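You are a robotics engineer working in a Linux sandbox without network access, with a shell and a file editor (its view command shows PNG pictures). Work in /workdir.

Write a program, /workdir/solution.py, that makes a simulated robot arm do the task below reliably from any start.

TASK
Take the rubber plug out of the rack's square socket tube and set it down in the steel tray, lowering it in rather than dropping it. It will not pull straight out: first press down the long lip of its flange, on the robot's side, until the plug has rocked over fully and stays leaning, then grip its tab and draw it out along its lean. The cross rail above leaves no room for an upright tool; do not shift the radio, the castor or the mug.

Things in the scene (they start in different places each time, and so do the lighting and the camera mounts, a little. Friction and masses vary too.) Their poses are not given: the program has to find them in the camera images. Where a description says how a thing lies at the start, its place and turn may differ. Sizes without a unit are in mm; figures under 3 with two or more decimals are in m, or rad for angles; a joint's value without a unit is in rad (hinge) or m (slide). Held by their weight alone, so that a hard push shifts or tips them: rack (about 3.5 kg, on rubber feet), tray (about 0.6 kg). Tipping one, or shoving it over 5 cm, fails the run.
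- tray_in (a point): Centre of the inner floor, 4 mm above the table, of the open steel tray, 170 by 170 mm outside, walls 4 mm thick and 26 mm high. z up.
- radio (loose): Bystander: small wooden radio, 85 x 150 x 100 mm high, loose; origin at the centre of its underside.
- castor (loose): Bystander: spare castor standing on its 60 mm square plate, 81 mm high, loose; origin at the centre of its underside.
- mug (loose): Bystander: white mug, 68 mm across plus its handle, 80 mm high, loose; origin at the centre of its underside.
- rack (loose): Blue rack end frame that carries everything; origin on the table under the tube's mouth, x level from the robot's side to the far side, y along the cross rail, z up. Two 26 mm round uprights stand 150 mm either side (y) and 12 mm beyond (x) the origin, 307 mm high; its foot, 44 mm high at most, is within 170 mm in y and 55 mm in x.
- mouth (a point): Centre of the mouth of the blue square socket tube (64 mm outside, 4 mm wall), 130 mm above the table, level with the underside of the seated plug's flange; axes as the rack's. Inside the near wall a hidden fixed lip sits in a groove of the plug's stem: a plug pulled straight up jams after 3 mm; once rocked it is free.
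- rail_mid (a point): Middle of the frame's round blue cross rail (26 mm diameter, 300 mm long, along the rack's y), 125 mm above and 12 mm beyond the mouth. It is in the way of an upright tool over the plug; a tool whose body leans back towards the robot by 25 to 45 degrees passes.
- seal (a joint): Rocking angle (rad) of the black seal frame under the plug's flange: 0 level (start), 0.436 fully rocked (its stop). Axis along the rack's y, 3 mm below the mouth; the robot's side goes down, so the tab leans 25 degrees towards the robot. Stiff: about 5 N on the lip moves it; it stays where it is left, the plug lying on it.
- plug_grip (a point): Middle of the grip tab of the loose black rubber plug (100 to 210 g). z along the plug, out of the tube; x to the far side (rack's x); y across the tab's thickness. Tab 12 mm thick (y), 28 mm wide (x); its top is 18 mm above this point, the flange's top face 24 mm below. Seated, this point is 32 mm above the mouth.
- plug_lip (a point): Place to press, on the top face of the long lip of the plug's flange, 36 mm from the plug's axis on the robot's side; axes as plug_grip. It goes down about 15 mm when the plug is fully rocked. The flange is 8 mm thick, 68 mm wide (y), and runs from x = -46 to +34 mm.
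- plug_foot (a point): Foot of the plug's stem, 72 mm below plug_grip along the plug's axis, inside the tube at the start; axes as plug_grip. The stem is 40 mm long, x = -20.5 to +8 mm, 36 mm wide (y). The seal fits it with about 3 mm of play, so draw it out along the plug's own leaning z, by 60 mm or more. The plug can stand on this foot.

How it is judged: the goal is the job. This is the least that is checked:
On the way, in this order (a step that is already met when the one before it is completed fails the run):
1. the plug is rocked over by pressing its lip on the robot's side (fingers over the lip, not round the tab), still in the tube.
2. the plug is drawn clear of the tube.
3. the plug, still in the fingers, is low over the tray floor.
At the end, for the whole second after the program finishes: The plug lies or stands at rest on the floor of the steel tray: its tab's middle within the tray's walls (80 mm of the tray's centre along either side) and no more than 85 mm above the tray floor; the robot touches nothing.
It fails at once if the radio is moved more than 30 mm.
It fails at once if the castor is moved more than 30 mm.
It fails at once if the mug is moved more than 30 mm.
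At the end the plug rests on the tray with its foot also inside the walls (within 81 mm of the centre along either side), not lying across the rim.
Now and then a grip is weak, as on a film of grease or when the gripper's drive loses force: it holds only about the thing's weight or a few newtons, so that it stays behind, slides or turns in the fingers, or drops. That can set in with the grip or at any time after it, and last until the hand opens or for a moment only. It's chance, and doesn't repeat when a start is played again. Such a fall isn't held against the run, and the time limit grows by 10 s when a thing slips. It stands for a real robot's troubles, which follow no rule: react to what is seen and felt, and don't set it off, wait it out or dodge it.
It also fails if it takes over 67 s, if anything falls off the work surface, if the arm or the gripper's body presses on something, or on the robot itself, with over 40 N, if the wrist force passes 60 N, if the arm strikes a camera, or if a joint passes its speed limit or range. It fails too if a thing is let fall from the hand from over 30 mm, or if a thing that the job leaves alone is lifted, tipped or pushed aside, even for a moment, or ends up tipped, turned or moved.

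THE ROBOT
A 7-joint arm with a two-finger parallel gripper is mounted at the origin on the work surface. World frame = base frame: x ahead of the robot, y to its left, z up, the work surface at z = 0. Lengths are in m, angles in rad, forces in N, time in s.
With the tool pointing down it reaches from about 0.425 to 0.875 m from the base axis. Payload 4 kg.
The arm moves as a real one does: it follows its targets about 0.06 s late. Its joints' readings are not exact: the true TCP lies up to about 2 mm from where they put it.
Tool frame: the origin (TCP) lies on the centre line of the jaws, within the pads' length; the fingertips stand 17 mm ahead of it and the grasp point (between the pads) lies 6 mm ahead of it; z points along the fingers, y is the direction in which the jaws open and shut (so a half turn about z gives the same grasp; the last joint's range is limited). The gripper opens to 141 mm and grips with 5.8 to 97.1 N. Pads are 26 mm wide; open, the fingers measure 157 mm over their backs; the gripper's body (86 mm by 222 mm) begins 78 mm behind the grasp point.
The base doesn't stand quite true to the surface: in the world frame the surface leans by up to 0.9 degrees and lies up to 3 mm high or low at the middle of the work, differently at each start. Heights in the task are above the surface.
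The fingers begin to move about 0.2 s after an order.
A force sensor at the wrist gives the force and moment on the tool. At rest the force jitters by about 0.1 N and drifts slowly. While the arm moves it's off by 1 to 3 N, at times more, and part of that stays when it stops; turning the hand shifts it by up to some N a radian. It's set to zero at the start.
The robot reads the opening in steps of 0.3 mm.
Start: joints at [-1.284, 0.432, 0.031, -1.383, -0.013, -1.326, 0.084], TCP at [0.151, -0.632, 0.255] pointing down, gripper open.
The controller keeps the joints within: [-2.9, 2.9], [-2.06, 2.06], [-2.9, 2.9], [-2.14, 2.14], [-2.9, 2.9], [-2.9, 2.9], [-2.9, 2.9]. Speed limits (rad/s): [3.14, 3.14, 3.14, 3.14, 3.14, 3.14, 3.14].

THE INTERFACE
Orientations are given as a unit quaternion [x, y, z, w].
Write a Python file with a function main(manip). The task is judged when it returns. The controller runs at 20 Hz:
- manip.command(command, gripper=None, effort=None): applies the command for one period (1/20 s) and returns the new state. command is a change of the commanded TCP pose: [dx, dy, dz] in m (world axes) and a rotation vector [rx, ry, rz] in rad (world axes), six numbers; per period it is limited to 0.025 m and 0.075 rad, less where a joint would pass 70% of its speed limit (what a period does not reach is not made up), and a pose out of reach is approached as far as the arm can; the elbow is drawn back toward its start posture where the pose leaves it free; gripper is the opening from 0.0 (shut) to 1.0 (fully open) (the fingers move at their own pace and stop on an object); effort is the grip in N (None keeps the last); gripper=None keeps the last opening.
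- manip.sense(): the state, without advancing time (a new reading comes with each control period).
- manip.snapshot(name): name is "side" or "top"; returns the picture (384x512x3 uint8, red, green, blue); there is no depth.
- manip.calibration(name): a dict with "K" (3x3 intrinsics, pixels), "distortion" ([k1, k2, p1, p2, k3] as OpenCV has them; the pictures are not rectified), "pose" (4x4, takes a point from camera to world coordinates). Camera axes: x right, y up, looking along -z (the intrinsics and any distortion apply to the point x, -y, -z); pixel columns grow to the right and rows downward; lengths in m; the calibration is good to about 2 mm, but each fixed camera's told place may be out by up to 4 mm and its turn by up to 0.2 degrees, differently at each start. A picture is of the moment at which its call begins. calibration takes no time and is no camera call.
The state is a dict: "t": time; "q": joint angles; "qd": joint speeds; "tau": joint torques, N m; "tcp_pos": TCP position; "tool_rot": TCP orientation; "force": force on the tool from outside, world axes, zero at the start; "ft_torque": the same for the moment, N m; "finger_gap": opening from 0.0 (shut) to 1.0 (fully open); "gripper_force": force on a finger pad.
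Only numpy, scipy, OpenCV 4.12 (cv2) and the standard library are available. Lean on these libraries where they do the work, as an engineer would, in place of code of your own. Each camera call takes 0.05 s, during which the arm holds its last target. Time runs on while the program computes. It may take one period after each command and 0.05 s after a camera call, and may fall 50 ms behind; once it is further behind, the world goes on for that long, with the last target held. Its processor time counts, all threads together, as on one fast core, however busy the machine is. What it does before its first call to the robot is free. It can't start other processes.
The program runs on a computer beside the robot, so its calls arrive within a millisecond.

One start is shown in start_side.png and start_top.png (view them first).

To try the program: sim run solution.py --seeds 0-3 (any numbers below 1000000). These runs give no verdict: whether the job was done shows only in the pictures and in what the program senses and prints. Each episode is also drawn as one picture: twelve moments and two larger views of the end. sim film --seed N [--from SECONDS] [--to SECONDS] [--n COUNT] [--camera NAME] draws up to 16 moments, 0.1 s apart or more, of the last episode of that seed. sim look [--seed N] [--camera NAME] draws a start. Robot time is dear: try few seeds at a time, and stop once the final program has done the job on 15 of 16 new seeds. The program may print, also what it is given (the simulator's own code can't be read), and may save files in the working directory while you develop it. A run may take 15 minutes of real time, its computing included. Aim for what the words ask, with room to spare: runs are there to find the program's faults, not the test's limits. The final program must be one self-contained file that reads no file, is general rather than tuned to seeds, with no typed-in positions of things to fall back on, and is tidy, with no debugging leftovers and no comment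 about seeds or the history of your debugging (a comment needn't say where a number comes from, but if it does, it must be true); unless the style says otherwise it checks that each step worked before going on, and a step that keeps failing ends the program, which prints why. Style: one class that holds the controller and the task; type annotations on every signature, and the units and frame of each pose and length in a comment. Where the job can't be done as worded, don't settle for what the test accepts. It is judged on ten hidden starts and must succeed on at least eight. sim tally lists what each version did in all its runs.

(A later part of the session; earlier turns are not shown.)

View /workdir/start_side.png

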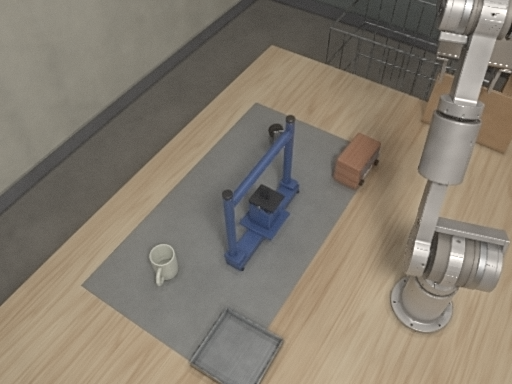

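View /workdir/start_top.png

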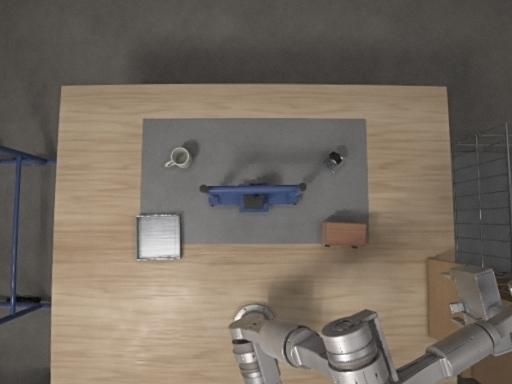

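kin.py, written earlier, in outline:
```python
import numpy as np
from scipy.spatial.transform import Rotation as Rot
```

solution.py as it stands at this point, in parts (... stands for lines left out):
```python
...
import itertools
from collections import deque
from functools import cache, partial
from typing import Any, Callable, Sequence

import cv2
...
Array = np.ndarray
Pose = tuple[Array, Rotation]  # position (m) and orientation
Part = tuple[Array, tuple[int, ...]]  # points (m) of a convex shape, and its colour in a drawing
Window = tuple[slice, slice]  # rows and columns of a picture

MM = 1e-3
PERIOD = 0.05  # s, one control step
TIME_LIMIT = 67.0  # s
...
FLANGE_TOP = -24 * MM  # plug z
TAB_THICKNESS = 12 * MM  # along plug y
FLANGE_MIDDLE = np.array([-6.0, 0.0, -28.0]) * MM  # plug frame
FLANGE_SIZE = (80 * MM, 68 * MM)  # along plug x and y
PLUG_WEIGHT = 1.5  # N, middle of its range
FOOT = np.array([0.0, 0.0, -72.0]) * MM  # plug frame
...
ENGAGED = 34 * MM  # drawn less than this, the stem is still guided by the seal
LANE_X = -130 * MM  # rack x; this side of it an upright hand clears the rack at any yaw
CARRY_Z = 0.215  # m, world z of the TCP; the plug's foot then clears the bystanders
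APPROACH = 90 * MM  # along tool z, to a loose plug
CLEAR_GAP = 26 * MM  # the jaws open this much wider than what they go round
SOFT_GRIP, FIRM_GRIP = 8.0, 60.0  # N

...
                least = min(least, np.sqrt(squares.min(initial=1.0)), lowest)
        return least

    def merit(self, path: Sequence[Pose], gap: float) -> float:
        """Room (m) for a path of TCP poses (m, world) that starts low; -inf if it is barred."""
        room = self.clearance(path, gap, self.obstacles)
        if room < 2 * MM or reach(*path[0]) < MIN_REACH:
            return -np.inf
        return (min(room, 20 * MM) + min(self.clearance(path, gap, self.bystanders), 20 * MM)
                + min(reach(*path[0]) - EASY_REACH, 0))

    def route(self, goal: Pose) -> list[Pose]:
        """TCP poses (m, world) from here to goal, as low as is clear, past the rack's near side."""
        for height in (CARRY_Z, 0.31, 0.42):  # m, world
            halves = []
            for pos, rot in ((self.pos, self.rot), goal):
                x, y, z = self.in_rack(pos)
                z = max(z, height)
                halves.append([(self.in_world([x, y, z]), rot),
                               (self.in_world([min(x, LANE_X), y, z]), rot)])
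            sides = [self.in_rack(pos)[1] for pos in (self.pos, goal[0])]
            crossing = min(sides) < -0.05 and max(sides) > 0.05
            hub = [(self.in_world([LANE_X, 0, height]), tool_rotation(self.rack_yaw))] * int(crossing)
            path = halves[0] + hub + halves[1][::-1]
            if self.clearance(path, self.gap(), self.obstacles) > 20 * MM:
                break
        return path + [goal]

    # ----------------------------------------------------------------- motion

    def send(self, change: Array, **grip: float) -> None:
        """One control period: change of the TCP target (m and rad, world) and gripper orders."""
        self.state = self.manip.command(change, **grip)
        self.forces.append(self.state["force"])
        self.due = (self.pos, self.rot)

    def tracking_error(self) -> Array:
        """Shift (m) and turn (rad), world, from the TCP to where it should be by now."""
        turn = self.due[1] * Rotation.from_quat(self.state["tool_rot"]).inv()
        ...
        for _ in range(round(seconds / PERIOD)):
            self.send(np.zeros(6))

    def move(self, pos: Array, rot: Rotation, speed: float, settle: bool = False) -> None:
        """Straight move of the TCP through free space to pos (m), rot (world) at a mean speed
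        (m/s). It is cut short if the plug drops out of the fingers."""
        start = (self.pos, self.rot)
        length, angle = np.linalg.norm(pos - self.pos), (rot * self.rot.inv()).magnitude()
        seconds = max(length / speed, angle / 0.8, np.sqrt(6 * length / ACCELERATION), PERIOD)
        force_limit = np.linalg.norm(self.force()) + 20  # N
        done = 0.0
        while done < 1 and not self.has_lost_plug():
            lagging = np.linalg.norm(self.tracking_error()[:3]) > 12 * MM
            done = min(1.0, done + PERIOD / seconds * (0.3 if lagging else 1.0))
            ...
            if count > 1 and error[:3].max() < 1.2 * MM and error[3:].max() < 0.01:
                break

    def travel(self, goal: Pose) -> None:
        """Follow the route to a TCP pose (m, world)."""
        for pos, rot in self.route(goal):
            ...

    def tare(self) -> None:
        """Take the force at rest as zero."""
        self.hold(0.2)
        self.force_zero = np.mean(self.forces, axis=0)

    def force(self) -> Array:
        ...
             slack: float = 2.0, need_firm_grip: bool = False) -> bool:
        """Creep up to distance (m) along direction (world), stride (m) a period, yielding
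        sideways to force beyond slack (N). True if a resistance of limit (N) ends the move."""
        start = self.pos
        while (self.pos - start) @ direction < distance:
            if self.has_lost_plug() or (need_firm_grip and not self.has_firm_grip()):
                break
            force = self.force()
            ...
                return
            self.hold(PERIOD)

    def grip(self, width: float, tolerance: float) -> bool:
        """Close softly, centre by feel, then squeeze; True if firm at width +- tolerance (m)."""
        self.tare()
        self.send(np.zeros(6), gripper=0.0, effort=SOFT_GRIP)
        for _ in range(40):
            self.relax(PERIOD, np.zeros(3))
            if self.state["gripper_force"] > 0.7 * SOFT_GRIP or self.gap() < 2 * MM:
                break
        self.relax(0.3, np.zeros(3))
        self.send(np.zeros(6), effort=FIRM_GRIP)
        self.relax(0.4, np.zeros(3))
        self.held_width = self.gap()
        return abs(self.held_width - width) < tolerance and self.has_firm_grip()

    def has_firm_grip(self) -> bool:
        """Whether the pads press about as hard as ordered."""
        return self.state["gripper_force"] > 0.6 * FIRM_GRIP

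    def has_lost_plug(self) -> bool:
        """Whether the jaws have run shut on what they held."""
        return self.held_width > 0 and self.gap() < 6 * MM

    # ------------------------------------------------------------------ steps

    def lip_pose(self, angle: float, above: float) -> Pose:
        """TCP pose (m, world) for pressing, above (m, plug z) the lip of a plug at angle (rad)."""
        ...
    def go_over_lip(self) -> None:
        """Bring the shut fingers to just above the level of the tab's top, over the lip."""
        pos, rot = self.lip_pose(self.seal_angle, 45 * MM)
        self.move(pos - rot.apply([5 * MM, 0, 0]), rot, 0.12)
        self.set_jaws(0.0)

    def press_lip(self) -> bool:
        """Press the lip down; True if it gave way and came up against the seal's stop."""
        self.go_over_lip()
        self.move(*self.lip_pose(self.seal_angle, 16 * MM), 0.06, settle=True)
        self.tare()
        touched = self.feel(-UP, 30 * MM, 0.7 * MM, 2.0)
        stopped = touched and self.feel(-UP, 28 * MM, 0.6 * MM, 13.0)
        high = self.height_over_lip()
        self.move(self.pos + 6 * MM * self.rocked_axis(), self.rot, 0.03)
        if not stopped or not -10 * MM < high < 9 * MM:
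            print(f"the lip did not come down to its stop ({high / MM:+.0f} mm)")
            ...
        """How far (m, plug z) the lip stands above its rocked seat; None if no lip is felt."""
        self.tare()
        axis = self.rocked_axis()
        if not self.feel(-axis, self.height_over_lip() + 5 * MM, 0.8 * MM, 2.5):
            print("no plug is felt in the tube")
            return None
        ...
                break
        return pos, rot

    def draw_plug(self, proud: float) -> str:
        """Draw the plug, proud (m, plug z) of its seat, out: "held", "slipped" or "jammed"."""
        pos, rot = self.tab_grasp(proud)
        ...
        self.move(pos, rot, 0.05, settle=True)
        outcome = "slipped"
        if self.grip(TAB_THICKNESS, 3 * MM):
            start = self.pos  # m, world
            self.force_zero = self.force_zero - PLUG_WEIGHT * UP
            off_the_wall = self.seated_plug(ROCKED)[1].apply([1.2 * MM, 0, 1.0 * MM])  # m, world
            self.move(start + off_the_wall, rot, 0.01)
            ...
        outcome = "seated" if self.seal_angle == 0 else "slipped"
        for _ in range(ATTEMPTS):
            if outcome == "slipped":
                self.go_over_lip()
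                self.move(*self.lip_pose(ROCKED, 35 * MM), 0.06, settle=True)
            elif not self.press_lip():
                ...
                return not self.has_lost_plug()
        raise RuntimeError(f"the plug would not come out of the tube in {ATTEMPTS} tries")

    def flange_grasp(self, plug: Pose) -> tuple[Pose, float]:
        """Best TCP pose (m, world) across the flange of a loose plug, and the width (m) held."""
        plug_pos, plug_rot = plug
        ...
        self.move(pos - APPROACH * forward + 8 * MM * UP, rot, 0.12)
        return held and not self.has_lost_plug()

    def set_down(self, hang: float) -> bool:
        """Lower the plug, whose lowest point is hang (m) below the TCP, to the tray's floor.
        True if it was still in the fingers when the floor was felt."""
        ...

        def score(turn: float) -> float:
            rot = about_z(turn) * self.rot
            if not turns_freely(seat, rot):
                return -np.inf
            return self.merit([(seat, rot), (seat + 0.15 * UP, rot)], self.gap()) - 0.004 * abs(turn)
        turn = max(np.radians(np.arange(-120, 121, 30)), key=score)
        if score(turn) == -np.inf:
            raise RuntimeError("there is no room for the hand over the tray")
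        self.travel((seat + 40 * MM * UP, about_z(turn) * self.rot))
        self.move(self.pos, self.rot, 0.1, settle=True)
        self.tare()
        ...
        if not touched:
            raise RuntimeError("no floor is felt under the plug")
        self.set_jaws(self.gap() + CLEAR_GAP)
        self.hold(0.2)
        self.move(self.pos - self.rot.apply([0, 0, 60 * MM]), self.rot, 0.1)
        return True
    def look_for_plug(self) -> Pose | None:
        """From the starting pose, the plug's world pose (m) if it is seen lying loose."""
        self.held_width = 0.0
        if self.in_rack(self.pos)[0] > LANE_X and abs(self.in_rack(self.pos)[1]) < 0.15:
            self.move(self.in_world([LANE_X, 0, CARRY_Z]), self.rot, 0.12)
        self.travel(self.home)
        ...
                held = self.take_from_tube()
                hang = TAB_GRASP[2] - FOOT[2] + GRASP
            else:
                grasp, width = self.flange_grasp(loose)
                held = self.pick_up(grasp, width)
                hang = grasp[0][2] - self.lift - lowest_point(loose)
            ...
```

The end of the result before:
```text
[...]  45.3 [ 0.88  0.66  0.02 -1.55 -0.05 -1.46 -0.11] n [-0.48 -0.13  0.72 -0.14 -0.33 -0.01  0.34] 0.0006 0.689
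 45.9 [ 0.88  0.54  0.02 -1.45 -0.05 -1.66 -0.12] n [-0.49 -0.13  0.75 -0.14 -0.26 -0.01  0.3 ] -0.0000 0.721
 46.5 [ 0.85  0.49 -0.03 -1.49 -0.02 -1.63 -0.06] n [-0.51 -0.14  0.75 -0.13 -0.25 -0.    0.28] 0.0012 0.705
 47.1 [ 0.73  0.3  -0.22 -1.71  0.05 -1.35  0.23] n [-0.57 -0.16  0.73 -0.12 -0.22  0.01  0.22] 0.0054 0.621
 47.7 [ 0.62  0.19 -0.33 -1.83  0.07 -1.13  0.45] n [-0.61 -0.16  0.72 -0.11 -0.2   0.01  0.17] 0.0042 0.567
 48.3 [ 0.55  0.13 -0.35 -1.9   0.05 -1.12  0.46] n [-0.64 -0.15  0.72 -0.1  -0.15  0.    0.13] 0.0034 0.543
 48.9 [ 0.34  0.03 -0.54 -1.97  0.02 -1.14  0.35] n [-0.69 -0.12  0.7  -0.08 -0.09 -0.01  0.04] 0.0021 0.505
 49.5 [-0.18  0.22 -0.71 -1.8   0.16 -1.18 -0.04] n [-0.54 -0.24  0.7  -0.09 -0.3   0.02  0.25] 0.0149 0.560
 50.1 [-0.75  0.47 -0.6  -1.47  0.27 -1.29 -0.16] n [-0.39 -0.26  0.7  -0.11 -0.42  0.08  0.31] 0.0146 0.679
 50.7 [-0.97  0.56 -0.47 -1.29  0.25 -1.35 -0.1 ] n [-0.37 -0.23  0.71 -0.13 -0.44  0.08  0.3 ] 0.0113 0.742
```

```bash
cd /workdir; python3 - <<'E'
s=open('solution.py').read()
def rep(a,b,new):
    global s
    i=s.index(a); j=s.index(b,i); s=s[:i]+new+s[j:]
def sub(a,b):
    global s
    assert s.count(a)==1,(a,s.count(a)); s=s.replace(a,b)
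sub("APPROACH = 90","HIGH_Z = 0.39  # m, world z of the TCP; the hand then passes over the rack\nWIDE_RADIUS = 0.62  # m, from the base axis; swings this wide keep the elbow in its plane\nAPPROACH = 90")
sub("FLANGE_SIZE = (80 * MM, 68 * MM)  # along plug x and y","FLANGE_SIZE = np.array([80.0, 68.0, 8.0]) * MM  # along plug x, y and z")
rep("    def merit(","    # ----------------------------------------------------------------- motion",'''    def merit(self, path: Sequence[Pose], gap: float) -> float:
        """Room (m, 2 * AMPLE at most) for the hand, its jaws gap (m) apart, on TCP poses
        (m, world) that start at a grasp or release; -inf if the path is barred."""
        if reach(*path[0]) < MIN_REACH or not turns_freely(*path[0]):
            return -np.inf
        room = self.clearance(path, gap, self.obstacles)
        if room < 2 * MM:
            return -np.inf
        return (min(room, AMPLE) + min(self.clearance(path, gap, self.bystanders), AMPLE)
                + min(reach(*path[0]) - EASY_REACH, 0))

    def carry_route(self, goal: Pose) -> list[Pose]:
        """TCP poses (m, world) from here to goal, past the rack's near side, as low as is clear."""
        for height in (CARRY_Z, 0.3, HIGH_Z):  # m, world
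            halves = []
            for pos, rot in ((self.pos, self.rot), goal):
                x, y, _ = self.in_rack(pos)
                halves.append([(self.in_world([x, y, height]), rot),
                               (self.in_world([min(x, LANE_X), y, height]), rot)])
            path = halves[0] + halves[1][::-1]
            if self.clearance(path, self.gap(), self.obstacles) > AMPLE:
                break
        return path + [goal]

    def overhead_route(self, pose: Pose) -> list[Pose]:
        """TCP poses (m, world) from the starting pose over everything and down to pose."""
        start, end = (np.arctan2(pos[1], pos[0]) for pos, _ in (self.home, pose))
        path = [self.home]
        if abs(end - start) > 0.9:
            middle = (start + end) / 2
            path.append((about_z(middle).apply([WIDE_RADIUS, 0, HIGH_Z]), tool_rotation(middle)))
        return path + [(np.r_[pose[0][:2], HIGH_Z], pose[1]), pose]

''')
sub("CLEAR_GAP = ","AMPLE = 20 * MM  # room round the hand beyond which more is of no use\nCLEAR_GAP = ")
sub('''settle: bool = False) -> None:
        """Straight move of the TCP through free space to pos (m), rot (world) at a mean speed
        (m/s). It is cut short if the plug drops out of the fingers."""''','''settle: bool = False,
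             stop_on_loss: bool = False) -> None:
        """Straight move of the TCP in free space to pos (m), rot (world) at a mean speed (m/s)."""''')
sub("while done < 1 and not self.has_lost_plug():","while done < 1 and not (stop_on_loss and self.has_lost_plug()):")
sub("> 12 * MM\n            done","> 15 * MM\n            done")
sub("angle / 0.8,","angle / 0.9,")
rep("    def travel(","    def tare(",'''    def travel(self, route: Sequence[Pose]) -> None:
        """Go through TCP poses (m, world), stopping if the plug drops out of the fingers."""
        for pos, rot in route:
            self.move(pos, rot, 0.22 if self.held_width else 0.33, stop_on_loss=True)

''')
sub('''        start = self.pos
        while (self.pos - start) @ direction < distance:
''','''        start = self.state["tcp_pos"]  # m, world
        for _ in range(int(4 * distance / stride) + 10):
            if (self.state["tcp_pos"] - start) @ direction > distance:
                break
''')
rep("    def grip(","    def has_firm_grip",'''    def grip(self, width: float, tolerance: float) -> bool:
        """Close softly, centre by feel, then squeeze; True if firm at width +- tolerance (m).
        A grip that the pads report as weak is taken afresh."""
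        self.tare()
        for _ in range(ATTEMPTS):
            self.send(np.zeros(6), gripper=0.0, effort=SOFT_GRIP)
            for _ in range(40):
                self.relax(PERIOD, np.zeros(3))
                if self.state["gripper_force"] > 0.7 * SOFT_GRIP or self.gap() < 2 * MM:
                    break
            self.relax(0.3, np.zeros(3))
            self.send(np.zeros(6), effort=FIRM_GRIP)
            self.relax(0.4, np.zeros(3))
            if abs(self.gap() - width) > tolerance:
                print(f"the jaws closed to {self.gap() / MM:.0f} mm, not {width / MM:.0f} mm")
                return False
            if self.has_firm_grip():
                self.held_width = self.gap()
                return True
            print(f"the grip is weak ({self.state['gripper_force']:.0f} N)")
            self.set_jaws(width + CLEAR_GAP)
        return False

''')
sub("self.gap() < 6 * MM","self.gap() < 4 * MM")
sub("self.move(self.pos + 6 * MM * self.rocked_axis(), self.rot, 0.03)","self.move(self.pos + 9 * MM * self.rocked_axis(), self.rot, 0.03, settle=True)")
sub("self.height_over_lip() + 5 * MM, 0.8 * MM, 2.5)","self.height_over_lip() + 5.5 * MM, 0.7 * MM, 2.5)")
rep("    def draw_plug(","    def set_down(",'''    def draw_plug(self, proud: float) -> Outcome:
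        """Grip the tab of the plug, proud (m, plug z) of its seat, and draw it out."""
        pos, rot = self.tab_grasp(proud)
        axis = self.rocked_axis()
        self.set_jaws(TAB_THICKNESS + CLEAR_GAP)
        self.move(pos, rot, 0.05, settle=True)
        outcome: Outcome = "stayed behind"
        if self.grip(TAB_THICKNESS, 3 * MM):
            start = self.pos  # m, world
            self.force_zero = self.force_zero - PLUG_WEIGHT * UP
            off_the_wall = self.seated_plug(ROCKED)[1].apply([1.2 * MM, 0, 1.0 * MM])  # m, world
            self.move(start + off_the_wall, rot, 0.01)
            jammed = self.feel(axis, ENGAGED - proud, 1.1 * MM, 9.0, slack=0.7, need_firm_grip=True)
            if not jammed and self.has_firm_grip() and not self.has_lost_plug():
                jammed = self.feel(axis, DRAW - ENGAGED, 1.8 * MM, 9.0)
                if not jammed:
                    return "dropped" if self.has_lost_plug() else "is held"
            if jammed:
                outcome = "jammed"
            self.feel(-axis, (self.pos - start) @ axis, 0.8 * MM, 3.0, slack=0.7)
        self.set_jaws(TAB_THICKNESS + CLEAR_GAP)
        self.move(pos + DRAW * axis, rot, 0.1)
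        return outcome

    def take_from_tube(self) -> bool:
        """Rock the plug and draw it out; True with it in the hand, hanging upright in the lane."""
        front = self.in_world([LANE_X, 0, CARRY_Z])  # m, world
        self.travel(self.overhead_route((front, tool_rotation(self.rack_yaw))))
        needs_press = self.seal_angle != ROCKED
        for _ in range(ATTEMPTS):
            self.go_over_lip()
            if not needs_press:
                self.move(*self.lip_pose(ROCKED, 35 * MM), 0.06, settle=True)
            elif not self.press_lip():
                continue
            proud = self.touch_lip()
            if proud is None:
                self.move(*self.lip_pose(ROCKED, 50 * MM), 0.1)
                self.move(front, tool_rotation(self.rack_yaw), 0.12)
                return False
            if needs_press and proud > 4 * MM:
                print("the plug did not stay leaning")
                continue
            outcome = self.draw_plug(proud)
            print(f"the plug {outcome}")
            if outcome in ("is held", "dropped"):
                straighten = about_z(self.rack_yaw) * self.seated_plug(ROCKED)[1].inv()
                self.move(front, straighten * self.rot, 0.12)
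                return not self.has_lost_plug()
            needs_press = outcome == "jammed"
        raise RuntimeError(f"the plug would not come out of the tube in {ATTEMPTS} tries")

    def flange_grasps(self, plug: Pose) -> Iterator[tuple[float, Pose, float]]:
        """Ways to hold a loose plug (m, world) across its flange or by the flange's top edge:
        awkwardness (m of room it is worth), TCP pose (m, world) and width held (m)."""
        middle = plug[0] + plug[1].apply(FLANGE_MIDDLE) + self.lift * UP  # m, world
        axes = plug[1].as_matrix().T
        steep = int(abs(axes[1, 2]) > abs(axes[0, 2]))  # the flange's axis nearer to upright
        slope = axes[steep, 2]
        uphill = axes[steep] * np.clip(3 * slope, -1, 1)
        holds = [(axis, rise, cost) for axis in (0, 1)
                 for rise, cost in ((10 * MM, 0.0), (20 * MM, 3 * MM))]
        holds.append((2, FLANGE_SIZE[steep] / 2 - 3 * MM, 12 * MM))
        for (axis, rise, cost), sign in itertools.product(holds, (-1, 1)):
            across = sign * axes[axis]
            if abs(across[2]) > 0.65:
                continue
            yaw, tilt = np.arctan2(across[0], -across[1]), -np.arcsin(across[2])
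            for lean, skew in itertools.product(np.radians(np.arange(-45, 46, 15)),
                                                (-0.4, -0.2, 0.0, 0.2, 0.4)):
                rot = Rotation.from_euler("ZX", [yaw, tilt + skew]) * tool_rotation(0.0, lean)
                awkward = (cost + 0.012 * abs(lean) + 0.04 * abs(skew) + 0.015 * abs(tilt + skew)
                           + 0.001 * abs(yaw))
                pos = middle + rise * uphill - rot.apply([0, 0, GRASP])
                yield awkward, (pos, rot), FLANGE_SIZE[axis]

    def choose_grasp(self, plug: Pose) -> tuple[Pose, float]:
        """Best TCP pose (m, world) on a loose plug (m, world), and the width (m) it holds."""
        best, best_score = None, -np.inf
        for awkward, (pos, rot), width in sorted(self.flange_grasps(plug), key=itemgetter(0)):
            if 2 * AMPLE - awkward < best_score:
                break
            back = pos - rot.apply([0, 0, APPROACH])  # m, world
            path = [(pos, rot), (back, rot), (np.r_[back[:2], HIGH_Z], rot)]
            score = self.merit(path, width + CLEAR_GAP) - awkward
            if score > best_score:
                best, best_score = ((pos, rot), width), score
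        if best is None:
            raise RuntimeError("the fallen plug lies where the hand cannot get at it")
        return best

    def pick_up(self, grasp: Pose, width: float) -> bool:
        """Take a loose plug, width (m) across, at a TCP pose (m, world); True if it is held."""
        pos, rot = grasp
        forward = rot.apply(UP)
        self.send(np.zeros(6), gripper=(width + CLEAR_GAP) / STROKE, effort=20.0)
        self.travel(self.overhead_route((pos - APPROACH * forward, rot)))
        self.move(pos - 42 * MM * forward, rot, 0.1, settle=True)
        self.tare()
        self.feel(forward, (pos - self.pos) @ forward - MM, 1.2 * MM, 4.0)
        arrived = (pos - self.pos) @ forward < 12 * MM
        if not arrived:
            print("the fingers were stopped short of the loose plug")
        held = arrived and self.grip(width, 4 * MM + width / 7)
        if not held:
            self.set_jaws(width + CLEAR_GAP)
        self.move(self.pos + 8 * MM * UP, rot, 0.04)
        self.move(pos - APPROACH * forward + 8 * MM * UP, rot, 0.12)
        return held and not self.has_lost_plug()

''')
sub("from typing import Any, Callable, Sequence","from operator import itemgetter\nfrom typing import Any, Callable, Iterator, Literal, Sequence")
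sub("# rows and columns of a picture\n",'# rows and columns of a picture\nOutcome = Literal["is held", "dropped", "stayed behind", "jammed"]  # of a try at drawing the plug\n')
sub('''            if not turns_freely(seat, rot):
                return -np.inf
''','')
sub("self.travel((seat + 40 * MM * UP, about_z(turn) * self.rot))","self.travel(self.carry_route((seat + 40 * MM * UP, about_z(turn) * self.rot)))")
rep("        if self.in_rack(self.pos)[0] > LANE_X","        self.hold(0.2)\n        return self.find_plug","        self.travel(self.overhead_route((self.pos, self.rot))[::-1])\n")
sub("self.flange_grasp(loose)","self.choose_grasp(loose)")
sub('''        self.move(pos - rot.apply([5 * MM, 0, 0]), rot, 0.12)
        self.set_jaws(0.0)''','''        self.move(pos - rot.apply([5 * MM, 0, 0]), rot, 0.12)
        self.set_jaws(0.0)''')
sub("        self.go_over_lip()\n        self.move(*self.lip_pose(self.seal_angle, 16","        self.move(*self.lip_pose(self.seal_angle, 16")
open('solution.py','w').write(s)
E
sed -i 's/flange_grasp/choose_grasp/g' trace.py
cat > mock.py <<'E'
import pickle,sys,time,numpy as np,solution as S
from kin import *
np.set_printoptions(suppress=True,linewidth=200)
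class Mock:
    def __init__(s,D): s.D=D;s.k=0;s.q=Q0.copy();s.prev=s.q.copy();s.t=0;s.g=0.;s.Q=[]
    def sense(s):
        p,R,_,_=fk(s.prev); return dict(t=s.t,tcp_pos=p,tool_rot=Rot.from_matrix(R).as_quat(),force=np.zeros(3),finger_gap=s.g,gripper_force=60)
    def calibration(s,n): return s.D[n+'_cal']
    def snapshot(s,n): s.k+=1; return s.D[n][s.k%3]
    def command(s,c,gripper=None,effort=None):
        if gripper is not None: s.g=gripper
        c=np.r_[c[:3]*min(1,.025/(np.linalg.norm(c[:3])+1e-9)),c[3:]*min(1,.075/(np.linalg.norm(c[3:])+1e-9))]
        p,R,J,_=fk(s.q); p=p+c[:3]; R=Rot.from_rotvec(c[3:]).as_matrix()@R; q=s.q.copy()
        n=np.linalg.svd(J)[2][-1]; q+=.03*n*(n@((Q0-q)*[0,1,1,1,1,1,0]))
        for i in range(10):
            pp,RR,J,_=fk(q); e=np.r_[p-pp,Rot.from_matrix(R@RR.T).as_rotvec()]
            if np.abs(e).max()<1e-5: break
            if abs(q[3])>=2.139: J[:,3]*=(np.sign(q[3])*(J.T@np.linalg.solve(J@J.T+1e-4*np.eye(6),e))[3]<0)
            q=np.clip(q+J.T@np.linalg.solve(J@J.T+1e-4*np.eye(6),e),-LIM,LIM)
        d=q-s.q; s.prev=s.q; s.q=s.q+d*min(1,.11/(np.abs(d).max()+1e-9)); s.t+=.05; s.Q.append(s.q); return s.sense()
def setup(i):
    M=Mock(pickle.load(open('d/s%d.pkl'%i,'rb'))); T=S.PlugTask(M); im=T.photograph(); T.find_rack(im);T.find_tray(im);T.find_bystanders(im);T.map_obstacles()
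    T.photograph=lambda:None; T.find_plug=lambda a:None
    def grip(w,t): M.g=w/S.STROKE; T.hold(1.2); T.held_width=w; return True
    T.grip=grip; f=T.feel
    def feel(d,dist,st,lim,**k):
        if lim==3.0: f(d,.04,st,lim); return True
        return f(d,dist,st,lim,**k)
    T.feel=feel
    def press(): T.move(*T.lip_pose(0,.016),.06,settle=True); T.move(*T.lip_pose(S.ROCKED,0),.01); T.seal_angle=S.ROCKED; return True
    T.press_lip=press; T.touch_lip=lambda:0.
    return M,T
def job(i):
    import io,contextlib
    o=[]; rng=np.random.default_rng(i); M,T=setup(i); att=[a for a in S.resting_attitudes() if abs(a.as_matrix()[2,2])<.75 and abs(a.as_matrix()[2,2])>.2]
    with contextlib.redirect_stdout(io.StringIO()):
        T.take_from_tube(); T.set_down(.075); T.look_for_plug()
    Q=np.array(M.Q); o.append(f'{i} nominal t {M.t:.1f} {np.abs(Q).max(0).round(2)} minq2 {Q[:,1].min():.2f}'); q=M.q.copy()
    for k in range(10):
        M.q=q.copy();M.prev=q.copy();M.Q=[];M.t=0;T.state=M.sense();T.pos,T.rot=T.home;T.due=T.home;T.held_width=0
        a=T.in_world([-.2,0,0]); u=rng.uniform(-.3,1.1); c=a+max(u,0)*(T.tray_pos-a)+np.r_[rng.normal(0,.06,2),0]
        if T.in_rack(c)[0]>-.1 and abs(T.in_rack(c)[1])<.22: continue
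        r=S.about_z(rng.uniform(-3.14,3.14))*att[rng.integers(len(att))]; p=c-r.apply(S.FLANGE_MIDDLE); p[2]=-r.apply(S.PLUG_CORNERS)[:,2].min()
        t=time.process_time()
        try:
            g,w=T.choose_grasp((p,r)); t=time.process_time()-t; T.pick_up(g,w); t1=M.t; T.set_down(g[0][2]); t2=M.t; T.look_for_plug(); Q=np.array(M.Q)
            o.append(f'   {T.in_rack(c)[:2].round(2)} r={np.hypot(*c[:2]):.2f} w={w:.3f} {np.degrees(g[1].as_euler("ZYX")).round()} cpu {t:.1f} t {t1:.1f} {t2:.1f} {M.t:.1f} {np.abs(Q).max(0).round(2)} minq2 {Q[:,1].min():.2f}'+(' <<<' if np.abs(Q[:,2]).max()>1.3 else ''))
        except RuntimeError as e: o.append(f'   {T.in_rack(c)[:2].round(2)} r={np.hypot(*c[:2]):.2f} {e}')
    return '\n'.join(o)
if __name__=='__main__':
    from multiprocessing import Pool
    for o in Pool(4).map(job,range(12)): print(o)
E
OPENBLAS_NUM_THREADS=1 timeout 900 python3 mock.py
```

```text
0 nominal t 24.7 [1.28 0.52 0.46 2.06 0.18 1.6  0.4 ] minq2 0.03
   [-0.22  0.13] r=0.47 w=0.068 [  6.   0. 180.] cpu 0.0 t 9.1 15.0 19.7 [1.08 0.52 0.4  2.07 0.18 1.6  0.49] minq2 -0.00
   [-0.14  0.19] r=0.56 w=0.068 [ 16.   0. 180.] cpu 0.1 t 9.3 15.4 20.1 [1.08 0.52 0.41 2.07 0.18 1.6  0.41] minq2 0.03
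   [-0.27  0.16] r=0.43 w=0.080 [ 39.  15. 180.] cpu 0.1 t 9.3 15.3 20.0 [1.08 0.52 0.44 2.   0.18 1.79 0.12] minq2 0.07
   [-0.27  0.09] r=0.40 w=0.068 [ 15.  15. 180.] cpu 0.0 t 9.1 15.2 19.8 [1.08 0.51 0.37 2.01 0.17 1.79 0.29] minq2 0.09
   [-0.14 -0.  ] r=0.53 w=0.068 [ 45.   0. 180.] cpu 0.0 t 9.0 15.3 20.0 [1.08 0.52 0.42 2.08 0.19 1.6  0.55] minq2 0.03
   [-0.16  0.09] r=0.51 w=0.080 [ 89.   0. 180.] cpu 0.0 t 10.0 16.2 21.6 [1.08 0.52 0.43 2.08 0.19 1.6  1.12] minq2 0.03
   [-0.26  0.18] r=0.44 w=0.080 [-22.   0. 180.] cpu 0.1 t 9.4 15.3 19.9 [1.08 0.51 0.4  2.12 0.18 1.6  1.12] minq2 -0.06
   [-0.17  0.01] r=0.50 w=0.080 [ 22.   0. 180.] cpu 0.1 t 8.8 15.1 19.8 [1.08 0.52 0.41 2.08 0.18 1.6  0.23] minq2 0.03
   [-0.21  0.11] r=0.47 w=0.080 [ 39.   0. 180.] cpu 0.0 t 9.1 15.1 19.8 [1.08 0.52 0.42 2.09 0.19 1.6  0.2 ] minq2 -0.03
   [-0.12  0.05] r=0.55 w=0.080 [ 54. -15. 168.] cpu 0.4 t 9.2 16.5 21.2 [1.08 0.52 0.42 2.14 0.37 1.64 1.64] minq2 -0.09
1 nominal t 23.0 [1.28 0.49 0.35 2.02 0.12 1.59 0.52] minq2 0.05
   [-0.12 -0.1 ] r=0.51 w=0.068 [-19.   0. 180.] cpu 0.1 t 8.3 15.3 17.9 [1.13 0.52 0.23 1.96 0.11 1.59 0.39] minq2 0.11
   [-0.22 -0.07] r=0.41 w=0.080 [-72.  15. 180.] cpu 0.0 t 8.3 15.3 17.9 [1.24 0.64 0.21 2.06 0.26 1.86 0.86] minq2 0.07
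   [-0.21  0.03] r=0.42 w=0.080 [ 29.  15. 180.] cpu 0.0 t 8.7 16.2 19.6 [1.13 0.61 0.34 2.04 0.2  1.74 1.04] minq2 0.09
   [-0.16 -0.03] r=0.47 w=0.068 [-35.   0. 180.] cpu 0.0 t 8.4 15.5 18.1 [1.15 0.52 0.21 2.08 0.1  1.59 0.51] minq2 0.01
   [-0.22 -0.  ] r=0.41 w=0.080 [ 11.  15. 180.] cpu 0.0 t 8.5 15.9 18.5 [1.14 0.67 0.29 2.05 0.1  1.87 0.35] minq2 0.09
   [-0.25 -0.49] r=0.60 w=0.080 [-75.   0. 180.] cpu 0.0 t 6.9 13.6 16.2 [1.21 0.56 0.21 1.78 0.1  1.58 0.66] minq2 0.27
   [-0.18 -0.01] r=0.44 w=0.080 [-48.  15. 180.] cpu 0.0 t 8.4 15.6 18.2 [1.2  0.66 0.21 1.97 0.18 1.9  0.65] minq2 0.15
   [-0.21 -0.1 ] r=0.42 w=0.080 [-67.  15. 180.] cpu 0.1 t 7.6 14.2 16.8 [1.23 0.64 0.21 1.98 0.21 1.87 0.71] minq2 0.13
   [-0.21 -0.25] r=0.47 w=0.080 [  4.   0. 180.] cpu 0.0 t 7.6 14.0 16.9 [1.13 0.51 0.26 2.05 0.12 1.57 0.76] minq2 0.03
2 nominal t 24.5 [1.28 0.5  0.43 2.14 0.33 1.62 0.79] minq2 -0.10
   [-0.21 -0.05] r=0.33 w=0.008 [  36.   15. -169.] cpu 0.3 t 8.8 16.5 20.0 [1.12 0.64 0.34 2.13 0.15 1.9  1.07] minq2 0.01
   [-0.07 -0.22] r=0.45 w=0.080 [  9.   0. 180.] cpu 0.1 t 8.3 15.9 18.9 [1.12 0.5  0.31 2.09 0.15 1.59 0.73] minq2 0.00
   [-0.01 -0.24] r=0.52 w=0.080 [  66.    0. -180.] cpu 0.0 t 9.4 17.2 21.3 [1.12 0.51 0.36 2.02 0.17 1.59 1.72] minq2 0.01
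   [-0.15 -0.08] r=0.39 w=0.080 [-24.  15. 180.] cpu 0.1 t 8.6 16.4 19.3 [1.14 0.63 0.24 2.05 0.15 1.88 0.49] minq2 0.06
   [-0.21 -0.05] r=0.34 w=0.080 [ 105.   44. -164.] cpu 0.1 t 10.3 18.9 22.1 [1.12 1.01 0.5  2.14 0.5  2.49 0.83] minq2 0.11
   [-0.1  -0.26] r=0.43 w=0.068 [-10.   0. 180.] cpu 0.0 t 8.3 15.6 18.4 [1.12 0.49 0.28 2.13 0.13 1.59 0.38] minq2 -0.04
   [-0.14 -0.36] r=0.42 w=0.080 [-17.  15. 180.] cpu 0.1 t 7.4 14.1 17.0 [1.14 0.64 0.23 2.   0.11 1.87 0.2 ] minq2 0.14
   [-0.02 -0.22] r=0.50 w=0.008 [  56.    0. -155.] cpu 0.2 t 9.3 17.0 20.9 [1.12 0.72 0.41 1.75 0.16 2.12 1.55] minq2 0.29
   [-0.14 -0.01] r=0.42 w=0.080 [ 29.   0. 180.] cpu 0.3 t 8.8 16.8 20.2 [1.12 0.51 0.44 2.14 0.16 1.59 1.1 ] minq2 -0.09
3 nominal t 23.1 [1.28 0.5  0.39 1.99 0.13 1.59 0.53] minq2 0.07
   [-0.36  0.01] r=0.29 w=0.068 [ 30.  30. 180.] cpu 0.0 t 8.9 16.3 19.3 [1.12 0.8  0.37 2.14 0.26 2.12 0.49] minq2 0.06
   [-0.3  -0.13] r=0.36 w=0.068 [-96.  45. 180.] cpu 0.0 t 7.5 14.2 16.8 [1.36 0.86 0.4  2.03 0.57 2.11 1.09] minq2 0.21
   [-0.18 -0.02] r=0.46 w=0.080 [ 65.   0. 180.] cpu 0.0 t 9.4 16.5 20.6 [1.12 0.54 0.34 2.11 0.16 1.59 1.76] minq2 -0.02
   [-0.18 -0.22] r=0.50 w=0.080 [-37.   0. 180.] cpu 0.1 t 7.5 13.8 16.4 [1.15 0.53 0.22 2.01 0.11 1.57 0.25] minq2 0.07
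   [-0.17 -0.22] r=0.51 w=0.068 [-10.   0. 180.] cpu 0.0 t 7.5 13.7 16.4 [1.12 0.53 0.26 1.97 0.12 1.57 0.43] minq2 0.10
   [-0.2  -0.02] r=0.43 w=0.080 [ 80.  15. 180.] cpu 0.1 t 9.7 17.0 20.8 [1.12 0.59 0.37 2.14 0.35 1.6  1.3 ] minq2 -0.02
   [-0.17 -0.2 ] r=0.50 w=0.080 [ 45.   0. 180.] cpu 0.1 t 8.3 14.6 18.3 [1.13 0.52 0.32 1.98 0.15 1.57 1.38] minq2 0.08
   [-0.11 -0.17] r=0.55 w=0.068 [ 47.   0. 180.] cpu 0.0 t 9.0 15.7 19.5 [1.12 0.53 0.32 1.88 0.15 1.59 1.42] minq2 0.17
   [-0.37  0.01] r=0.27 w=0.080 [-18.  29. 167.] cpu 0.1 t 8.7 16.2 18.9 [1.26 0.85 0.27 2.14 0.21 2.29 0.8 ] minq2 0.07
   [-0.11 -0.23] r=0.57 w=0.068 [-26.   0. 180.] cpu 0.0 t 7.6 14.0 16.7 [1.14 0.53 0.22 1.85 0.11 1.57 0.15] minq2 0.18
4 nominal t 22.5 [1.28 0.51 0.38 1.96 0.16 1.59 0.49] minq2 0.09
   [-0.22 -0.07] r=0.45 w=0.080 [-61.   0. 169.] cpu 0.1 t 8.3 14.6 17.5 [1.13 0.5  0.29 2.03 0.14 1.67 1.07] minq2 0.10
   [-0.24 -0.03] r=0.42 w=0.080 [ 44.  15. 180.] cpu 0.1 t 9.0 15.3 19.0 [1.09 0.52 0.41 2.11 0.24 1.68 1.  ] minq2 0.03
   [-0.19  0.02] r=0.46 w=0.068 [-25.   0. 180.] cpu 0.0 t 8.5 15.1 18.0 [1.1  0.5  0.32 2.11 0.14 1.59 0.46] minq2 -0.01
   [-0.08 -0.3 ] r=0.68 w=0.068 [-26.   0. 180.] cpu 0.2 t 7.5 14.3 17.2 [1.11 0.66 0.3  1.99 0.14 1.66 0.08] minq2 0.11
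   [-0.25 -0.04] r=0.41 w=0.068 [-21.  15. 180.] cpu 0.0 t 8.3 14.6 17.5 [1.12 0.53 0.28 1.98 0.14 1.81 0.19] minq2 0.15
   [-0.12 -0.11] r=0.56 w=0.080 [ -90.    0. -169.] cpu 0.3 t 8.3 14.4 17.3 [1.14 0.5  0.28 2.04 0.3  1.59 1.27] minq2 0.04
   [-0.17 -0.3 ] r=0.61 w=0.080 [-82.   0. 180.] cpu 0.0 t 7.4 13.7 16.6 [1.15 0.56 0.28 1.99 0.14 1.58 1.04] minq2 0.11
   [-0.15 -0.16] r=0.55 w=0.080 [ 65.   0. 180.] cpu 0.0 t 9.4 15.5 19.6 [1.09 0.51 0.38 1.99 0.18 1.59 1.56] minq2 0.11
   [-0.27 -0.11] r=0.42 w=0.068 [ 78. -15. 180.] cpu 0.1 t 9.0 15.2 19.6 [1.11 0.5  0.33 2.09 0.33 1.64 2.12] minq2 0.00
   [-0.16 -0.08] r=0.51 w=0.080 [ 40.   0. 180.] cpu 0.1 t 8.9 15.0 18.6 [1.09 0.51 0.37 1.99 0.17 1.59 1.14] minq2 0.08
5 nominal t 25.6 [1.28 0.58 0.4  2.08 0.27 1.62 0.88] minq2 -0.00
   [-0.21  0.25] r=0.53 w=0.068 [-77.   0. 180.] cpu 0.1 t 9.4 15.8 20.8 [1.11 0.59 0.34 1.95 0.14 1.62 2.07] minq2 0.06
   [-0.21  0.03] r=0.41 w=0.068 [ 18.  15. 180.] cpu 0.0 t 8.8 16.0 21.0 [1.1  0.74 0.35 2.03 0.16 1.99 0.39] minq2 0.08
   [-0.09  0.3 ] r=0.65 w=0.080 [ 67.   0. 180.] cpu 0.1 t 9.6 15.9 20.9 [1.1  0.61 0.5  1.61 0.19 1.63 0.55] minq2 0.20
   [-0.23  0.3 ] r=0.55 w=0.068 [ -3.   0. 180.] cpu 0.0 t 9.7 15.9 20.9 [1.1  0.59 0.43 1.87 0.16 1.62 0.88] minq2 0.08
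   [-0.17  0.17] r=0.51 w=0.080 [  8.   0. 180.] cpu 0.0 t 9.1 15.6 20.6 [1.1  0.6  0.39 1.97 0.17 1.62 0.56] minq2 0.06
   [-0.18  0.05] r=0.44 w=0.068 [ 82.  15. 180.] cpu 0.0 t 9.8 16.7 22.0 [1.1  0.72 0.42 2.1  0.3  1.87 0.88] minq2 0.02
   [-0.18  0.3 ] r=0.58 w=0.068 [ 75.   0. 180.] cpu 0.0 t 9.7 15.9 21.0 [1.1  0.61 0.5  1.82 0.19 1.62 0.63] minq2 0.11
   [-0.18  0.07] r=0.45 w=0.068 [-63.   0. 180.] cpu 0.0 t 8.8 15.8 20.8 [1.1  0.6  0.32 2.11 0.14 1.62 1.8 ] minq2 -0.03
   [-0.22  0.28] r=0.54 w=0.080 [-19.   0. 180.] cpu 0.1 t 9.6 15.9 20.9 [1.1  0.6  0.42 1.93 0.16 1.62 1.15] minq2 0.06
   [-0.26  0.27] r=0.51 w=0.080 [ 18.   0. 180.] cpu 0.0 t 9.7 16.1 21.1 [1.1  0.61 0.46 1.98 0.17 1.62 0.55] minq2 0.02
6 nominal t 25.4 [1.28 0.52 0.43 2.05 0.21 1.6  0.95] minq2 0.03
   [-0.13 -0.03] r=0.51 w=0.080 [ 45.   0. 180.] cpu 0.0 t 9.0 16.1 21.1 [1.07 0.52 0.45 2.07 0.2  1.6  0.67] minq2 0.03
   [-0.22  0.22] r=0.53 w=0.068 [ 65.   0. 180.] cpu 0.0 t 9.5 15.7 20.6 [1.07 0.53 0.46 2.06 0.2  1.6  0.48] minq2 0.03
   [-0.19  0.03] r=0.47 w=0.068 [  3.   0. 180.] cpu 0.0 t 8.8 15.5 20.4 [1.07 0.52 0.43 2.08 0.19 1.6  0.78] minq2 -0.00
   [-0.28  0.17] r=0.46 w=0.068 [ 75.   0. 180.] cpu 0.0 t 9.7 15.7 20.8 [1.07 0.53 0.47 2.12 0.21 1.6  0.67] minq2 -0.06
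   [-0.2   0.22] r=0.55 w=0.068 [ 44.   0. 180.] cpu 0.1 t 9.4 15.6 20.6 [1.07 0.52 0.45 2.06 0.2  1.6  0.15] minq2 0.03
   [-0.25  0.11] r=0.45 w=0.068 [ 39.   0. 180.] cpu 0.1 t 9.1 15.4 20.4 [1.07 0.52 0.45 2.1  0.2  1.6  0.17] minq2 -0.03
   [-0.28  0.16] r=0.45 w=0.080 [-59.   0. 180.] cpu 0.1 t 9.4 15.4 20.4 [1.07 0.51 0.41 2.12 0.18 1.6  1.84] minq2 -0.06
   [-0.23  0.12] r=0.47 w=0.080 [-76.   0. 180.] cpu 0.0 t 9.2 15.6 20.6 [1.07 0.52 0.41 2.08 0.18 1.6  1.89] minq2 -0.00
   [-0.36  0.23] r=0.44 w=0.068 [-50.   0. 180.] cpu 0.3 t 9.7 15.6 20.5 [1.07 0.52 0.47 2.14 0.18 1.6  1.84] minq2 -0.10
   [-0.38  0.33] r=0.51 w=0.080 [ 28.   0. 180.] cpu 0.0 t 10.1 16.3 21.3 [1.07 0.52 0.52 2.06 0.2  1.6  0.64] minq2 -0.02
7 nominal t 22.9 [1.28 0.5  0.37 2.09 0.14 1.59 0.63] minq2 -0.02
   [-0.18 -0.18] r=0.45 w=0.068 [ 81.   0. 180.] cpu 0.1 t 9.0 15.2 19.0 [1.11 0.5  0.34 2.1  0.16 1.53 1.84] minq2 -0.02
   [-0.2  -0.18] r=0.43 w=0.080 [ 17.  15. 180.] cpu 0.0 t 7.8 14.1 17.3 [1.11 0.5  0.33 2.03 0.18 1.72 0.77] minq2 0.10
   [-0.17 -0.08] r=0.43 w=0.068 [-88.  15. 180.] cpu 0.0 t 8.3 14.8 17.4 [1.23 0.49 0.25 2.05 0.33 1.73 1.15] minq2 0.05
   [-0.16 -0.19] r=0.48 w=0.080 [ 15.   0. 180.] cpu 0.1 t 7.7 14.0 17.1 [1.11 0.5  0.31 2.02 0.15 1.53 0.92] minq2 0.06
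   [-0.27 -0.28] r=0.43 w=0.068 [ 58. -15. 180.] cpu 0.1 t 8.6 14.7 18.6 [1.16 0.49 0.28 2.08 0.34 1.61 2.1 ] minq2 0.01
   [-0.19 -0.01] r=0.40 w=0.080 [ 78.  30. 180.] cpu 0.0 t 9.7 17.1 19.8 [1.12 0.69 0.44 2.14 0.51 2.02 0.85] minq2 0.04
   [-0.21 -0.27] r=0.48 w=0.080 [-91.   0. 180.] cpu 0.0 t 7.3 13.1 15.7 [1.18 0.49 0.25 2.03 0.12 1.53 1.  ] minq2 0.08
   [-0.26 -0.05] r=0.34 w=0.068 [  84.   44. -164.] cpu 0.1 t 9.8 17.6 20.4 [1.14 0.87 0.38 2.13 0.48 2.35 0.81] minq2 0.16
   [-0.21 -0.01] r=0.39 w=0.080 [-34.  15. 180.] cpu 0.0 t 8.5 15.3 18.0 [1.15 0.53 0.25 2.06 0.16 1.81 0.51] minq2 0.07
   [-0.2  -0.34] r=0.53 w=0.080 [-40.   0. 180.] cpu 0.0 t 7.2 13.1 15.7 [1.13 0.49 0.25 2.01 0.12 1.53 0.09] minq2 0.09
8 nominal t 23.3 [1.28 0.53 0.35 2.11 0.14 1.62 0.8 ] minq2 -0.09
   [-0.28 -0.12] r=0.35 w=0.080 [ 14.  30. 180.] cpu 0.0 t 7.8 14.6 17.8 [1.12 0.78 0.3  2.08 0.33 1.97 0.77] minq2 0.13
   [-0.24 -0.02] r=0.33 w=0.068 [  42.   15. -168.] cpu 0.1 t 8.9 16.0 19.6 [1.12 0.68 0.31 2.14 0.19 1.89 1.26] minq2 0.02
   [-0.13 -0.14] r=0.48 w=0.080 [-23.   0. 180.] cpu 0.0 t 8.2 14.8 17.4 [1.14 0.55 0.22 2.07 0.11 1.59 0.28] minq2 0.02
   [-0.12 -0.29] r=0.59 w=0.068 [ 33.   0. 180.] cpu 0.1 t 8.1 14.0 17.5 [1.13 0.53 0.29 1.8  0.14 1.58 1.23] minq2 0.22
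   [-0.19 -0.16] r=0.45 w=0.068 [ 54.   0. 180.] cpu 0.0 t 8.5 14.9 18.8 [1.13 0.54 0.31 2.12 0.15 1.58 1.63] minq2 -0.02
   [-0.2  -0.05] r=0.37 w=0.080 [  52.    0. -169.] cpu 0.2 t 9.1 15.9 19.8 [1.12 0.64 0.3  2.13 0.15 1.84 1.58] minq2 -0.01
   [-0.28  0.02] r=0.27 w=0.080 [-51.  45. 180.] cpu 0.0 t 8.5 15.7 18.3 [1.4  1.08 0.83 2.04 0.39 2.74 0.52] minq2 0.23
   [-0.12 -0.04] r=0.45 w=0.068 [ -42.   14. -156.] cpu 0.3 t 8.3 15.1 17.7 [1.23 0.68 0.24 2.05 0.57 1.89 0.24] minq2 0.06
   [-0.25 -0.26] r=0.47 w=0.068 [ 19.   0. 180.] cpu 0.1 t 7.8 14.0 17.2 [1.13 0.53 0.27 2.05 0.13 1.58 1.01] minq2 0.04
   [-0.26 -0.31] r=0.51 w=0.068 [-45.   0. 180.] cpu 0.0 t 7.2 13.4 16.0 [1.17 0.52 0.22 1.95 0.11 1.58 0.14] minq2 0.13
9 nominal t 22.7 [1.28 0.51 0.35 2.09 0.16 1.59 0.65] minq2 -0.06
   [-0.21 -0.26] r=0.51 w=0.080 [ 10.   0. 180.] cpu 0.0 t 7.7 13.9 17.0 [1.09 0.5  0.34 2.1  0.16 1.53 0.81] minq2 0.02
   [-0.19 -0.16] r=0.46 w=0.080 [-80.   0. 180.] cpu 0.0 t 7.4 13.3 16.0 [1.14 0.5  0.28 2.09 0.14 1.52 0.99] minq2 0.02
   [-0.32  0.04] r=0.25 w=0.068 [   9.   29. -167.] cpu 0.2 t 8.5 15.0 17.8 [1.16 0.63 0.28 2.14 0.17 2.07 0.29] minq2 0.08
   [-0.21 -0.23] r=0.50 w=0.068 [ 74.   0. 180.] cpu 0.1 t 8.9 15.0 19.2 [1.1  0.51 0.37 2.09 0.17 1.53 1.9 ] minq2 0.02
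   [-0.11 -0.06] r=0.48 w=0.008 [  12.    0. -147.] cpu 0.2 t 8.5 15.0 18.1 [1.14 0.56 0.28 1.75 0.38 1.97 1.06] minq2 0.31
   [-0.23 -0.22] r=0.47 w=0.068 [  75.    0. -180.] cpu 0.0 t 8.9 14.8 19.1 [1.1  0.51 0.37 2.09 0.17 1.52 1.89] minq2 0.02
   [-0.17 -0.16] r=0.47 w=0.080 [ 43.   0. 180.] cpu 0.1 t 8.3 14.2 17.9 [1.09 0.51 0.36 2.09 0.16 1.52 1.29] minq2 0.02
   [-0.25 -0.15] r=0.40 w=0.080 [-68.   0. 169.] cpu 0.1 t 7.4 13.3 16.1 [1.14 0.5  0.29 2.12 0.16 1.64 0.91] minq2 0.03
   [-0.17  0.  ] r=0.40 w=0.068 [-99.  45. 180.] cpu 0.1 t 8.5 14.9 17.6 [1.32 0.65 0.28 2.04 0.71 1.97 0.99] minq2 0.17
   [-0.23 -0.15] r=0.42 w=0.080 [  65.    0. -169.] cpu 0.1 t 8.7 14.7 18.8 [1.1  0.51 0.36 2.03 0.17 1.72 1.64] minq2 0.09
10 nominal t 25.1 [1.28 0.52 0.43 2.09 0.31 1.6  0.94] minq2 0.00
   [-0.33  0.13] r=0.39 w=0.068 [ 54.  15. 180.] cpu 0.0 t 9.6 15.4 20.3 [1.07 0.52 0.49 2.06 0.2  1.77 0.14] minq2 0.02
   [-0.16  0.06] r=0.48 w=0.080 [ 63.   0. 180.] cpu 0.1 t 9.3 15.7 20.6 [1.07 0.53 0.46 2.11 0.2  1.6  0.7 ] minq2 0.00
   [-0.33  0.13] r=0.38 w=0.068 [ 27.  15. 180.] cpu 0.0 t 9.4 15.3 20.2 [1.07 0.52 0.43 2.05 0.18 1.78 0.28] minq2 0.03
   [-0.35  0.16] r=0.40 w=0.068 [ 88.  15. 180.] cpu 0.0 t 10.1 16.1 21.5 [1.07 0.53 0.52 2.14 0.22 1.71 0.65] minq2 -0.04
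   [-0.17 -0.05] r=0.44 w=0.080 [ 37.   0. 180.] cpu 0.0 t 8.8 15.5 20.3 [1.07 0.52 0.44 2.13 0.2  1.6  0.48] minq2 -0.05
   [-0.28  0.07] r=0.38 w=0.080 [ 12.  15. 180.] cpu 0.0 t 9.2 15.5 20.4 [1.07 0.51 0.39 2.07 0.18 1.76 0.47] minq2 0.04
   [-0.2   0.14] r=0.49 w=0.068 [ 56.   0. 180.] cpu 0.0 t 9.3 15.6 20.5 [1.07 0.53 0.46 2.11 0.2  1.6  0.39] minq2 0.00
   [-0.39  0.15] r=0.36 w=0.068 [ 54.  15. 180.] cpu 0.0 t 9.8 15.9 20.8 [1.07 0.52 0.51 2.1  0.2  1.77 0.14] minq2 -0.02
   [-0.11  0.03] r=0.51 w=0.008 [ -28.   13. -146.] cpu 0.2 t 8.6 16.6 22.0 [1.07 0.63 0.45 2.03 0.8  2.11 0.91] minq2 0.06
   [-0.3   0.09] r=0.38 w=0.068 [-15.  30. 180.] cpu 0.0 t 9.2 15.5 20.3 [1.1  0.53 0.33 1.99 0.34 1.89 0.8 ] minq2 0.15
11 nominal t 25.4 [1.28 0.54 0.37 2.1  0.19 1.6  0.87] minq2 -0.02
   [-0.13  0.09] r=0.48 w=0.080 [-80.   0. 180.] cpu 0.0 t 8.7 16.1 21.0 [1.11 0.58 0.31 2.05 0.14 1.6  2.06] minq2 0.03
   [-0.1   0.37] r=0.65 w=0.068 [-19.   0. 180.] cpu 0.1 t 9.6 15.7 20.7 [1.1  0.62 0.36 1.68 0.16 1.62 1.02] minq2 0.21
   [-0.07  0.22] r=0.59 w=0.068 [ 59.  30. 180.] cpu 0.1 t 9.4 16.2 21.2 [1.1  0.88 0.46 1.45 0.47 2.27 0.45] minq2 0.27
   [-0.18  0.05] r=0.42 w=0.080 [-86. -30. 180.] cpu 0.1 t 9.0 15.9 20.9 [1.1  0.7  0.46 2.14 0.56 1.68 2.52] minq2 -0.06
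   [-0.1   0.27] r=0.59 w=0.080 [-16.   0. 180.] cpu 0.0 t 9.2 15.9 20.8 [1.1  0.57 0.35 1.77 0.16 1.6  0.94] minq2 0.17
   [-0.28  0.07] r=0.34 w=0.080 [ -5.  30. 180.] cpu 0.0 t 8.8 15.9 20.8 [1.11 0.83 0.32 1.99 0.19 2.18 0.79] minq2 0.17
   [-0.24  0.29] r=0.50 w=0.080 [ 78.   0. 180.] cpu 0.1 t 9.8 16.0 21.1 [1.1  0.56 0.44 2.02 0.19 1.6  0.73] minq2 0.01
   [-0.19  0.05] r=0.42 w=0.080 [-37.  15. 180.] cpu 0.0 t 8.7 15.9 20.8 [1.11 0.63 0.29 2.01 0.2  1.74 1.2 ] minq2 0.10
   [-0.1   0.24] r=0.58 w=0.080 [-12.   0. 180.] cpu 0.1 t 9.1 15.8 20.7 [1.1  0.57 0.35 1.79 0.16 1.6  0.86] minq2 0.17
   [-0.12 -0.06] r=0.47 w=0.068 [-34.   0. 180.] cpu 0.1 t 8.4 15.8 20.7 [1.1  0.56 0.34 2.09 0.15 1.6  1.28] minq2 0.00
```

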